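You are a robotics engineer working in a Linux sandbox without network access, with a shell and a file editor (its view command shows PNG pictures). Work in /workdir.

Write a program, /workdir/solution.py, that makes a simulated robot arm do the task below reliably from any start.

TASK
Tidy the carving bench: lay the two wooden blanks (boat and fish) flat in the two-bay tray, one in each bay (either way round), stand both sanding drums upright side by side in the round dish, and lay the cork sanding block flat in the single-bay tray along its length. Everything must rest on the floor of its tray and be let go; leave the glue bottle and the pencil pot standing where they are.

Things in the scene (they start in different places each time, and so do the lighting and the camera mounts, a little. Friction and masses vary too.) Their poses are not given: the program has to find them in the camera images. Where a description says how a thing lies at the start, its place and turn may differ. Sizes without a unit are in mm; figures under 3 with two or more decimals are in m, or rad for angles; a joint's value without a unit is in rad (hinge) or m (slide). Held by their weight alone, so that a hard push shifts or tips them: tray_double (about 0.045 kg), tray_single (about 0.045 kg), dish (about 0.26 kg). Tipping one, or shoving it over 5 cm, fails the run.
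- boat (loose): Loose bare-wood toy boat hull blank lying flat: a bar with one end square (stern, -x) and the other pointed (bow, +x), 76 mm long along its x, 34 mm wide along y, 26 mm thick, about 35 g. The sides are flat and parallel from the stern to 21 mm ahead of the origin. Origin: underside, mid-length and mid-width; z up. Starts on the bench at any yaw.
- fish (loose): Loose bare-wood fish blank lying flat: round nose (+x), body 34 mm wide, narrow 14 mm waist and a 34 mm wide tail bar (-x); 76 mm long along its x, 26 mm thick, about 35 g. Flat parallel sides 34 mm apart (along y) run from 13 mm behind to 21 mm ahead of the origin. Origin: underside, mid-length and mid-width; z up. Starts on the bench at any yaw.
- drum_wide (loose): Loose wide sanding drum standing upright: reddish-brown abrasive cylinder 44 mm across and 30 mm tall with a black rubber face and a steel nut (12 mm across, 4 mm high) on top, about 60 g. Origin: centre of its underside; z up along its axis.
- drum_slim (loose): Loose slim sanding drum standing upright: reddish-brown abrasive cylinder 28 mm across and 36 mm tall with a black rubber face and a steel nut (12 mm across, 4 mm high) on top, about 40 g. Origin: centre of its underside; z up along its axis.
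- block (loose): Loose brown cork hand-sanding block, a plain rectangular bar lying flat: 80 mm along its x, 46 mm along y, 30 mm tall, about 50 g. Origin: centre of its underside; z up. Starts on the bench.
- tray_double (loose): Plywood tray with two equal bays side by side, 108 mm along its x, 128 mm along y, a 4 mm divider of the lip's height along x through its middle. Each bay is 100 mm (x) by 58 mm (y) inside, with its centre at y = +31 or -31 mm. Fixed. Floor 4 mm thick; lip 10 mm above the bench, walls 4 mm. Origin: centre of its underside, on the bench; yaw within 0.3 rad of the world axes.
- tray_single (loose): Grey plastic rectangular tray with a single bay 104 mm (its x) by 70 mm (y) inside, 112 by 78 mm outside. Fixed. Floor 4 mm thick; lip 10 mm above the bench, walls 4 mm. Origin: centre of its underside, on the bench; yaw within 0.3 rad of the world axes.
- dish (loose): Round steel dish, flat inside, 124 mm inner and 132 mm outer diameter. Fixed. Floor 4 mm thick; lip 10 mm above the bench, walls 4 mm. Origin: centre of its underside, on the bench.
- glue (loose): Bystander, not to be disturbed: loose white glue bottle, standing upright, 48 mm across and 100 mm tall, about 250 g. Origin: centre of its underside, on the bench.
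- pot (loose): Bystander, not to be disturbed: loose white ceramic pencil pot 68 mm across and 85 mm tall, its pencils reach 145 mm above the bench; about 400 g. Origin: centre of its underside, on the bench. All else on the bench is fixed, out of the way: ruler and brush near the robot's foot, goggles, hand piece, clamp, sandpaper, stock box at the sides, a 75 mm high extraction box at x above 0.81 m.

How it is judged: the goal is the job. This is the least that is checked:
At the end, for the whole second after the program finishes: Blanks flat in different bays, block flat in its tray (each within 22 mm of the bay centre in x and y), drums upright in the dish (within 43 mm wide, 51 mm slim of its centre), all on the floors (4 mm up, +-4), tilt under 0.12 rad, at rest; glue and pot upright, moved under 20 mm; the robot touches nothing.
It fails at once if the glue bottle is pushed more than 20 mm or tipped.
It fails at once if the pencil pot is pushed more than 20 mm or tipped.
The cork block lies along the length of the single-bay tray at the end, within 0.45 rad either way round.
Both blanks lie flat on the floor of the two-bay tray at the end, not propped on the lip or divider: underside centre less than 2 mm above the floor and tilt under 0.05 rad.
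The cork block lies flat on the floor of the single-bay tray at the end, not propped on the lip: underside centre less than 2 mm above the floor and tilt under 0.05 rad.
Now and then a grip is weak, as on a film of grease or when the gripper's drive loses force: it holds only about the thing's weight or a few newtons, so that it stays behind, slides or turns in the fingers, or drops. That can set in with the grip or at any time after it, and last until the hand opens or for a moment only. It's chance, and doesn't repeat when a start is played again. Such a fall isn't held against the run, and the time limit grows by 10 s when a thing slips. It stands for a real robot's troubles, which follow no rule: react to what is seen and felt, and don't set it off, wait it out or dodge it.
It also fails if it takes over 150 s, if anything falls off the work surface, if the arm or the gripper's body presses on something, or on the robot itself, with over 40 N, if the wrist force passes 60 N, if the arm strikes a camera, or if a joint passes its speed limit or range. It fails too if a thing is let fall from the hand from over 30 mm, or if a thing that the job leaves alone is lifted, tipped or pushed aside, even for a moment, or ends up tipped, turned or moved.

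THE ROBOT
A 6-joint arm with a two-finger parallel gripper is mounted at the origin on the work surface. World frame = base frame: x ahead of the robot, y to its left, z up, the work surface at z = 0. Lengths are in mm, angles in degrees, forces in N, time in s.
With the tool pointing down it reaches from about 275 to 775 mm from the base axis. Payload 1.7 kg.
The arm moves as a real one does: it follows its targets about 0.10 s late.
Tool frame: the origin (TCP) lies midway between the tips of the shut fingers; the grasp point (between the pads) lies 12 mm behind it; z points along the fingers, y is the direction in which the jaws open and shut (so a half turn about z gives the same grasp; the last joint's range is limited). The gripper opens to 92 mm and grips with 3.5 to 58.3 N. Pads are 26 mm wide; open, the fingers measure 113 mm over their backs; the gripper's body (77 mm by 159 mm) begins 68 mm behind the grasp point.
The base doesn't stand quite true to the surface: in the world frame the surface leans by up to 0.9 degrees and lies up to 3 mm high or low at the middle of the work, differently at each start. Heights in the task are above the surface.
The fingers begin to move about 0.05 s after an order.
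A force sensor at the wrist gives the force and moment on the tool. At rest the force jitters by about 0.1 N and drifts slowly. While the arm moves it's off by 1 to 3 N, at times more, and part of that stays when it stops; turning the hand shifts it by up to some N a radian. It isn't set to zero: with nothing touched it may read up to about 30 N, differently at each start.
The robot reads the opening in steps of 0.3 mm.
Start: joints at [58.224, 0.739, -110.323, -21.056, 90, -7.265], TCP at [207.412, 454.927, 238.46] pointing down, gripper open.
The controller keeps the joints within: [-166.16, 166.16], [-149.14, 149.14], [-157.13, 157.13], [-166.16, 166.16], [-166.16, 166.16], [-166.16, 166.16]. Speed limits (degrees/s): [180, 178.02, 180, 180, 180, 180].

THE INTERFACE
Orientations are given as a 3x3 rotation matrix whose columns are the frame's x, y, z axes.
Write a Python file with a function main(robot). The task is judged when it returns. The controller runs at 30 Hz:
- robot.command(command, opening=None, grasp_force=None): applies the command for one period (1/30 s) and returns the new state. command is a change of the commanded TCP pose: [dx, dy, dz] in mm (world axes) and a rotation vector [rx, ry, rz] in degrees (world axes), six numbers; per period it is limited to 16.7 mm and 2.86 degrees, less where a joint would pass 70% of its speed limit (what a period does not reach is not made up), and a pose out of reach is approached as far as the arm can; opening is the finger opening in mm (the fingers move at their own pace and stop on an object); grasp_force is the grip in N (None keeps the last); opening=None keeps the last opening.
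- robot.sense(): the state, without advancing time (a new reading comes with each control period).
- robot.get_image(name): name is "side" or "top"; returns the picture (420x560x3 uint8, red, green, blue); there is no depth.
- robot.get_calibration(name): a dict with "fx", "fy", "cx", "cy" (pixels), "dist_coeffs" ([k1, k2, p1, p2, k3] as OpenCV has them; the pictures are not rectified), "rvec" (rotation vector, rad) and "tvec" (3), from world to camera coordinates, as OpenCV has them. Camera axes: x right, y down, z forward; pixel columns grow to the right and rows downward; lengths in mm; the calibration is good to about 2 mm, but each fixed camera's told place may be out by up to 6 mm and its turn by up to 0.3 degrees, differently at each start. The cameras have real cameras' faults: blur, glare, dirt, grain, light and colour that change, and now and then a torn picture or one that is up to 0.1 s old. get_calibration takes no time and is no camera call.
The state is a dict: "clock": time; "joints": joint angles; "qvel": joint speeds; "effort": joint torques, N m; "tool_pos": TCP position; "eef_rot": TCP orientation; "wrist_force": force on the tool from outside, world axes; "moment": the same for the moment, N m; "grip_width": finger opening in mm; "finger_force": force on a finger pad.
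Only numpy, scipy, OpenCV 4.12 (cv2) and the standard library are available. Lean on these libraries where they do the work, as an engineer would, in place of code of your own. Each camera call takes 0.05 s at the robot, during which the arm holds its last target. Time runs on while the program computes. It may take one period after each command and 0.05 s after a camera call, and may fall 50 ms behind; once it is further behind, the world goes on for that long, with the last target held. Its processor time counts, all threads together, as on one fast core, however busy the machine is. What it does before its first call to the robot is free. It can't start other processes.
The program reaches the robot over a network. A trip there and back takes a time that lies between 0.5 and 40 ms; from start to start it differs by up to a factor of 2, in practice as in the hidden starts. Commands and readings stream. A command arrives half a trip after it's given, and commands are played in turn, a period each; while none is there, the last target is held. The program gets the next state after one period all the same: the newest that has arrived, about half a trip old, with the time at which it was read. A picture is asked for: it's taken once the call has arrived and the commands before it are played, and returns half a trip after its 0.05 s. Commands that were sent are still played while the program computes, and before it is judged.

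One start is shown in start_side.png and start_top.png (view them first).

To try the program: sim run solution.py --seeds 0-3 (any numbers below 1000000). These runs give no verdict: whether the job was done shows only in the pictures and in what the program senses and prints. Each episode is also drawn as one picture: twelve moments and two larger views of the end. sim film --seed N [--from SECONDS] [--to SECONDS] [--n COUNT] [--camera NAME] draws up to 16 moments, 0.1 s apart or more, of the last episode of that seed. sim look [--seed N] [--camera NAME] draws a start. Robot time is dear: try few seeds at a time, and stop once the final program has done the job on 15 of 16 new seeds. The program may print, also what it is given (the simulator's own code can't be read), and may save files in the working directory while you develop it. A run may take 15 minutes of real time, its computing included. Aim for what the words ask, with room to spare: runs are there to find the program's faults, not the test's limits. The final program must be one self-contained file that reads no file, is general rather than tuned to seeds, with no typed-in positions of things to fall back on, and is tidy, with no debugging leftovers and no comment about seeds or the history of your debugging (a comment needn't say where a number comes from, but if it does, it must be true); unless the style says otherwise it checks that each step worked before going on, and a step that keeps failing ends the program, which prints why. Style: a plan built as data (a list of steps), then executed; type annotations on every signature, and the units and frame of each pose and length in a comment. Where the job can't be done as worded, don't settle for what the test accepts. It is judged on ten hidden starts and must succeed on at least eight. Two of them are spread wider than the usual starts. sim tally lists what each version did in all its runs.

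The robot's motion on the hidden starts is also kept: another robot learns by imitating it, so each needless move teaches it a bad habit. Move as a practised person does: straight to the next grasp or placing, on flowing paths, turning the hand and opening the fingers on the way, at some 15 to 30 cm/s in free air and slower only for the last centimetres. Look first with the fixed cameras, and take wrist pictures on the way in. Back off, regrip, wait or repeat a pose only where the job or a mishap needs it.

View /workdir/start_side.png

View /workdir/start_top.png

```bash
cd /workdir; ls -la; sim --help; sim run --help; sim look --help; sim film --help; nproc; python3 -V
```

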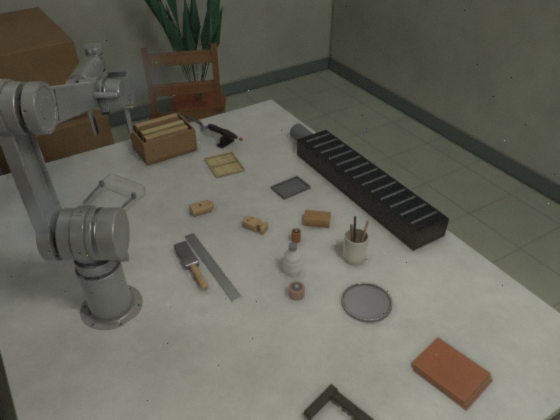

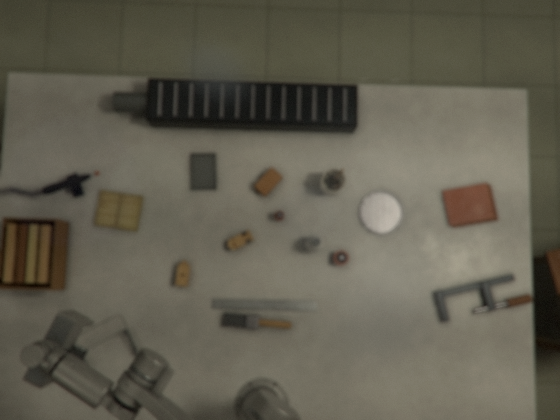

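```text
total 552
drwxr-xr-x  3 agent agent   4096 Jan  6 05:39 .
drwxr-xr-x 23 root  root    4096 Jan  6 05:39 ..
drwxr-xr-x  2 agent agent   4096 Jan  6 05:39 pics
-rw-r--r--  1 agent agent 276254 Jan  1  1970 start_side.png
-rw-r--r--  1 agent agent 270870 Jan  1  1970 start_top.png
usage: sim [-h] {run,look,film,tally} ...

positional arguments:
  {run,look,film,tally}

options:
  -h, --help            show this help message and exit
usage: sim run [-h] [--seeds SEEDS] [--film] program

positional arguments:
  program

options:
  -h, --help     show this help message and exit
  --seeds SEEDS
  --film
usage: sim look [-h] [--seed SEED] [--camera CAMERA]

options:
  -h, --help       show this help message and exit
  --seed SEED
  --camera CAMERA
usage: sim film [-h] [--seed SEED] [--from START] [--to STOP] [--n N]
                [--camera CAMERA]

options:
  -h, --help       show this help message and exit
  --seed SEED
  --from START
  --to STOP
  --n N
  --camera CAMERA
4
Python 3.13.15
```

```bash
cd /workdir; mkdir -p data; cat > grab.py <<'E'
import numpy as np, pickle, time, os
def main(robot):
    d={'cal':{n:robot.get_calibration(n) for n in('top','side')},'s':robot.sense()}
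    d['top']=[];d['side']=[]
    for i in range(5):
        for n in('top','side'): d[n].append(robot.get_image(n))
    k=str(int(abs(d['cal']['top']['tvec'][0])*1000))
    pickle.dump(d,open('/workdir/data/g%s.pkl'%k,'wb'))
    print(k,d['cal'],robot.sense())
E
time sim run grab.py --seeds 0-3; ls data pics; sim look --seed 5
```

```text
seed 0: ran (2.06 s)
  peaks (forces smoothed over 0.04 s; joint_speed as a share of its limit): {'wrist_N': 0.03, 'joint_speed': 0.0}
  printed:
    13662 {'top': {'fx': 517.8833333333333, 'fy': 517.8833333333333, 'cx': 274.71666666666664, 'cy': 230.14999999999998, 'dist_coeffs': array([0.0107, 0.    , 0.    , 0.    , 0.    ]), 'rvec': array([ 2.16159637, -2.17827289,  0.09480635]), 'tvec': array([ -13.66239594,  508.75214274, 1478.07079978])}, 'side': {'fx': 517.8833333333333, 'fy': 517.8833333333333, 'cx': 274.71666666666664, 'cy': 230.14999999999998, 'dist_coeffs': array([0.0107, 0.    , 0.    , 0.    , 0.    ]), 'rvec': array([ 2.20428243, -0.60923112,  0.28531108]), 'tvec': array([-444.01627772,  186.24082392, 1360.77714218])}} {'clock': 0.75, 'joints': array([  58.22400128,    0.76214216, -110.32409933,  -21.03905751,
             90.00058009,   -7.26484719]), 'qvel': array([ 1.06331438e-01, -1.09388392e-01,  1.75641377e-02,  2.70548805e-01,
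            1.45887517e-04,  1.32499546e-01]), 'effort': array([ -0.04733087, -19.39814696,  15.75736821,  -3.14106487,
            -0.02229324,   0.04130348]), 'tool_pos': array([207.36729666, 454.85776913, 238.19203703]), 'eef_rot': array([[ 4.14870165e-01,  9.09880515e-01, -4.42270093e-04],
           [ 9.09880256e-01, -4.14870385e-01, -6.94750102e-04],
           [-8.15624343e-04, -1.14181736e-04, -9.99999661e-01]]), 'wrist_force': array([  5.75277616,  11.10598723, -18.35312622]), 'moment': array([ 0.25955868, -0.33360465, -0.11476571]), 'finger_force': 0.0, 'grip_width': 91.86599999999999}
seed 1: ran (2.13 s)
  peaks (forces smoothed over 0.04 s; joint_speed as a share of its limit): {'wrist_N': 0.02, 'joint_speed': 0.0}
  printed:
    8857 {'top': {'fx': 517.8833333333333, 'fy': 517.8833333333333, 'cx': 274.71666666666664, 'cy': 230.14999999999998, 'dist_coeffs': array([0.0107, 0.    , 0.    , 0.    , 0.    ]), 'rvec': array([ 2.15280717, -2.19687884,  0.09502722]), 'tvec': array([   8.85713842,  504.13069552, 1500.36084597])}, 'side': {'fx': 517.8833333333333, 'fy': 517.8833333333333, 'cx': 274.71666666666664, 'cy': 230.14999999999998, 'dist_coeffs': array([0.0107, 0.    , 0.    , 0.    , 0.    ]), 'rvec': array([ 2.21190549, -0.65804803,  0.25520776]), 'tvec': array([-429.86840709,  210.2234534 , 1364.74098283])}} {'clock': 0.8083, 'joints': array([  58.22456259,    0.76149231, -110.35279118,  -21.03913091,
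             90.00045309,   -7.26535627]), 'qvel': array([-0.05281867, -0.06242945, -0.08986757,  0.17958673, -0.07313811,
            0.00679047]), 'effort': array([-1.50896389e-01, -1.91305723e+01,  1.31230398e+01, -3.19904060e+00,
           -1.17073457e-02, -2.68878987e-02]), 'tool_pos': array([207.27465183, 454.71648751, 237.95173828]), 'eef_rot': array([[ 4.14852894e-01,  9.09888229e-01, -6.97431352e-04],
           [ 9.09887568e-01, -4.14853444e-01, -1.11090181e-03],
           [-1.30012828e-03, -1.73723285e-04, -9.99999140e-01]]), 'wrist_force': array([  1.75603199, -10.40382019,  -4.72496465]), 'moment': array([-0.11432851,  0.04944164, -0.13710044]), 'finger_force': 0.0, 'grip_width': 91.86599999999999}
seed 2: ran (2.07 s)
  peaks (forces smoothed over 0.04 s; joint_speed as a share of its limit): {'wrist_N': 0.04, 'joint_speed': 0.0}
  printed:
    23752 {'top': {'fx': 517.8833333333333, 'fy': 517.8833333333333, 'cx': 274.71666666666664, 'cy': 230.14999999999998, 'dist_coeffs': array([0.0107, 0.    , 0.    , 0.    , 0.    ]), 'rvec': array([ 2.18988033, -2.15715725,  0.12071932]), 'tvec': array([ -23.7529984 ,  511.39312807, 1497.81366254])}, 'side': {'fx': 517.8833333333333, 'fy': 517.8833333333333, 'cx': 274.71666666666664, 'cy': 230.14999999999998, 'dist_coeffs': array([0.0107, 0.    , 0.    , 0.    , 0.    ]), 'rvec': array([ 2.21690732, -0.63289938,  0.29650001]), 'tvec': array([-452.2707731 ,  195.66775382, 1367.73503796])}} {'clock': 0.7667, 'joints': array([  58.22384786,    0.76222445, -110.32441358,  -21.0390176 ,
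             90.00010977,   -7.26507873]), 'qvel': array([ 0.00924877, -0.0413056 ,  0.02180384,  0.09348189, -0.0393117 ,
            0.01197767]), 'effort': array([-1.70799038e-03, -1.35210275e+01,  1.57170896e+01, -3.16362489e+00,
            2.52612915e-02,  1.50213328e-02]), 'tool_pos': array([207.36900622, 454.85451548, 238.1884893 ]), 'eef_rot': array([[ 4.14868920e-01,  9.09881083e-01, -4.39305143e-04],
           [ 9.09880816e-01, -4.14869139e-01, -7.05547430e-04],
           [-8.24218407e-04, -1.07005621e-04, -9.99999655e-01]]), 'wrist_force': array([ -0.48295751,  -4.20618488, -16.02104584]), 'moment': array([ 0.15862313,  0.20780384, -0.05382198]), 'finger_force': 0.0, 'grip_width': 91.86599999999999}
seed 3: ran (2.07 s)
  peaks (forces smoothed over 0.04 s; joint_speed as a share of its limit): {'wrist_N': 0.03, 'joint_speed': 0.0}
  printed:
    4523 {'top': {'fx': 517.8833333333333, 'fy': 517.8833333333333, 'cx': 274.71666666666664, 'cy': 230.14999999999998, 'dist_coeffs': array([0.0107, 0.    , 0.    , 0.    , 0.    ]), 'rvec': array([ 2.19536335, -2.14529813,  0.08652932]), 'tvec': array([  -4.52378164,  487.74831775, 1501.80305922])}, 'side': {'fx': 517.8833333333333, 'fy': 517.8833333333333, 'cx': 274.71666666666664, 'cy': 230.14999999999998, 'dist_coeffs': array([0.0107, 0.    , 0.    , 0.    , 0.    ]), 'rvec': array([ 2.20479127, -0.61875384,  0.31592903]), 'tvec': array([-433.7985723 ,  181.29740135, 1339.72128218])}} {'clock': 0.7667, 'joints': array([  58.22330802,    0.76171702, -110.323634  ,  -21.03917036,
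             90.0005495 ,   -7.26499799]), 'qvel': array([-0.01492974,  0.13323418,  0.07339009,  0.00840914,  0.25312443,
            0.07113529]), 'effort': array([ 1.94925167e-01, -1.35283685e+01,  1.57424920e+01, -3.16336955e+00,
           -9.68225534e-03, -7.96613972e-04]), 'tool_pos': array([207.3746592 , 454.85803377, 238.20010199]), 'eef_rot': array([[ 4.14878787e-01,  9.09876588e-01, -4.32603073e-04],
           [ 9.09876341e-01, -4.14878997e-01, -6.80139444e-04],
           [-7.98320885e-04, -1.11439873e-04, -9.99999675e-01]]), 'wrist_force': array([ 5.29306065, -0.20613777,  0.25345583]), 'moment': array([ 0.00548911, -0.06189713, -0.03060545]), 'finger_force': 0.0, 'grip_width': 91.86599999999999}
4 run
data:
g13662.pkl
g23752.pkl
g4523.pkl
g8857.pkl

pics:
picture: /workdir/pics/look_1.png

real	0m10.148s
user	0m0.026s
sys	0m0.009s
```

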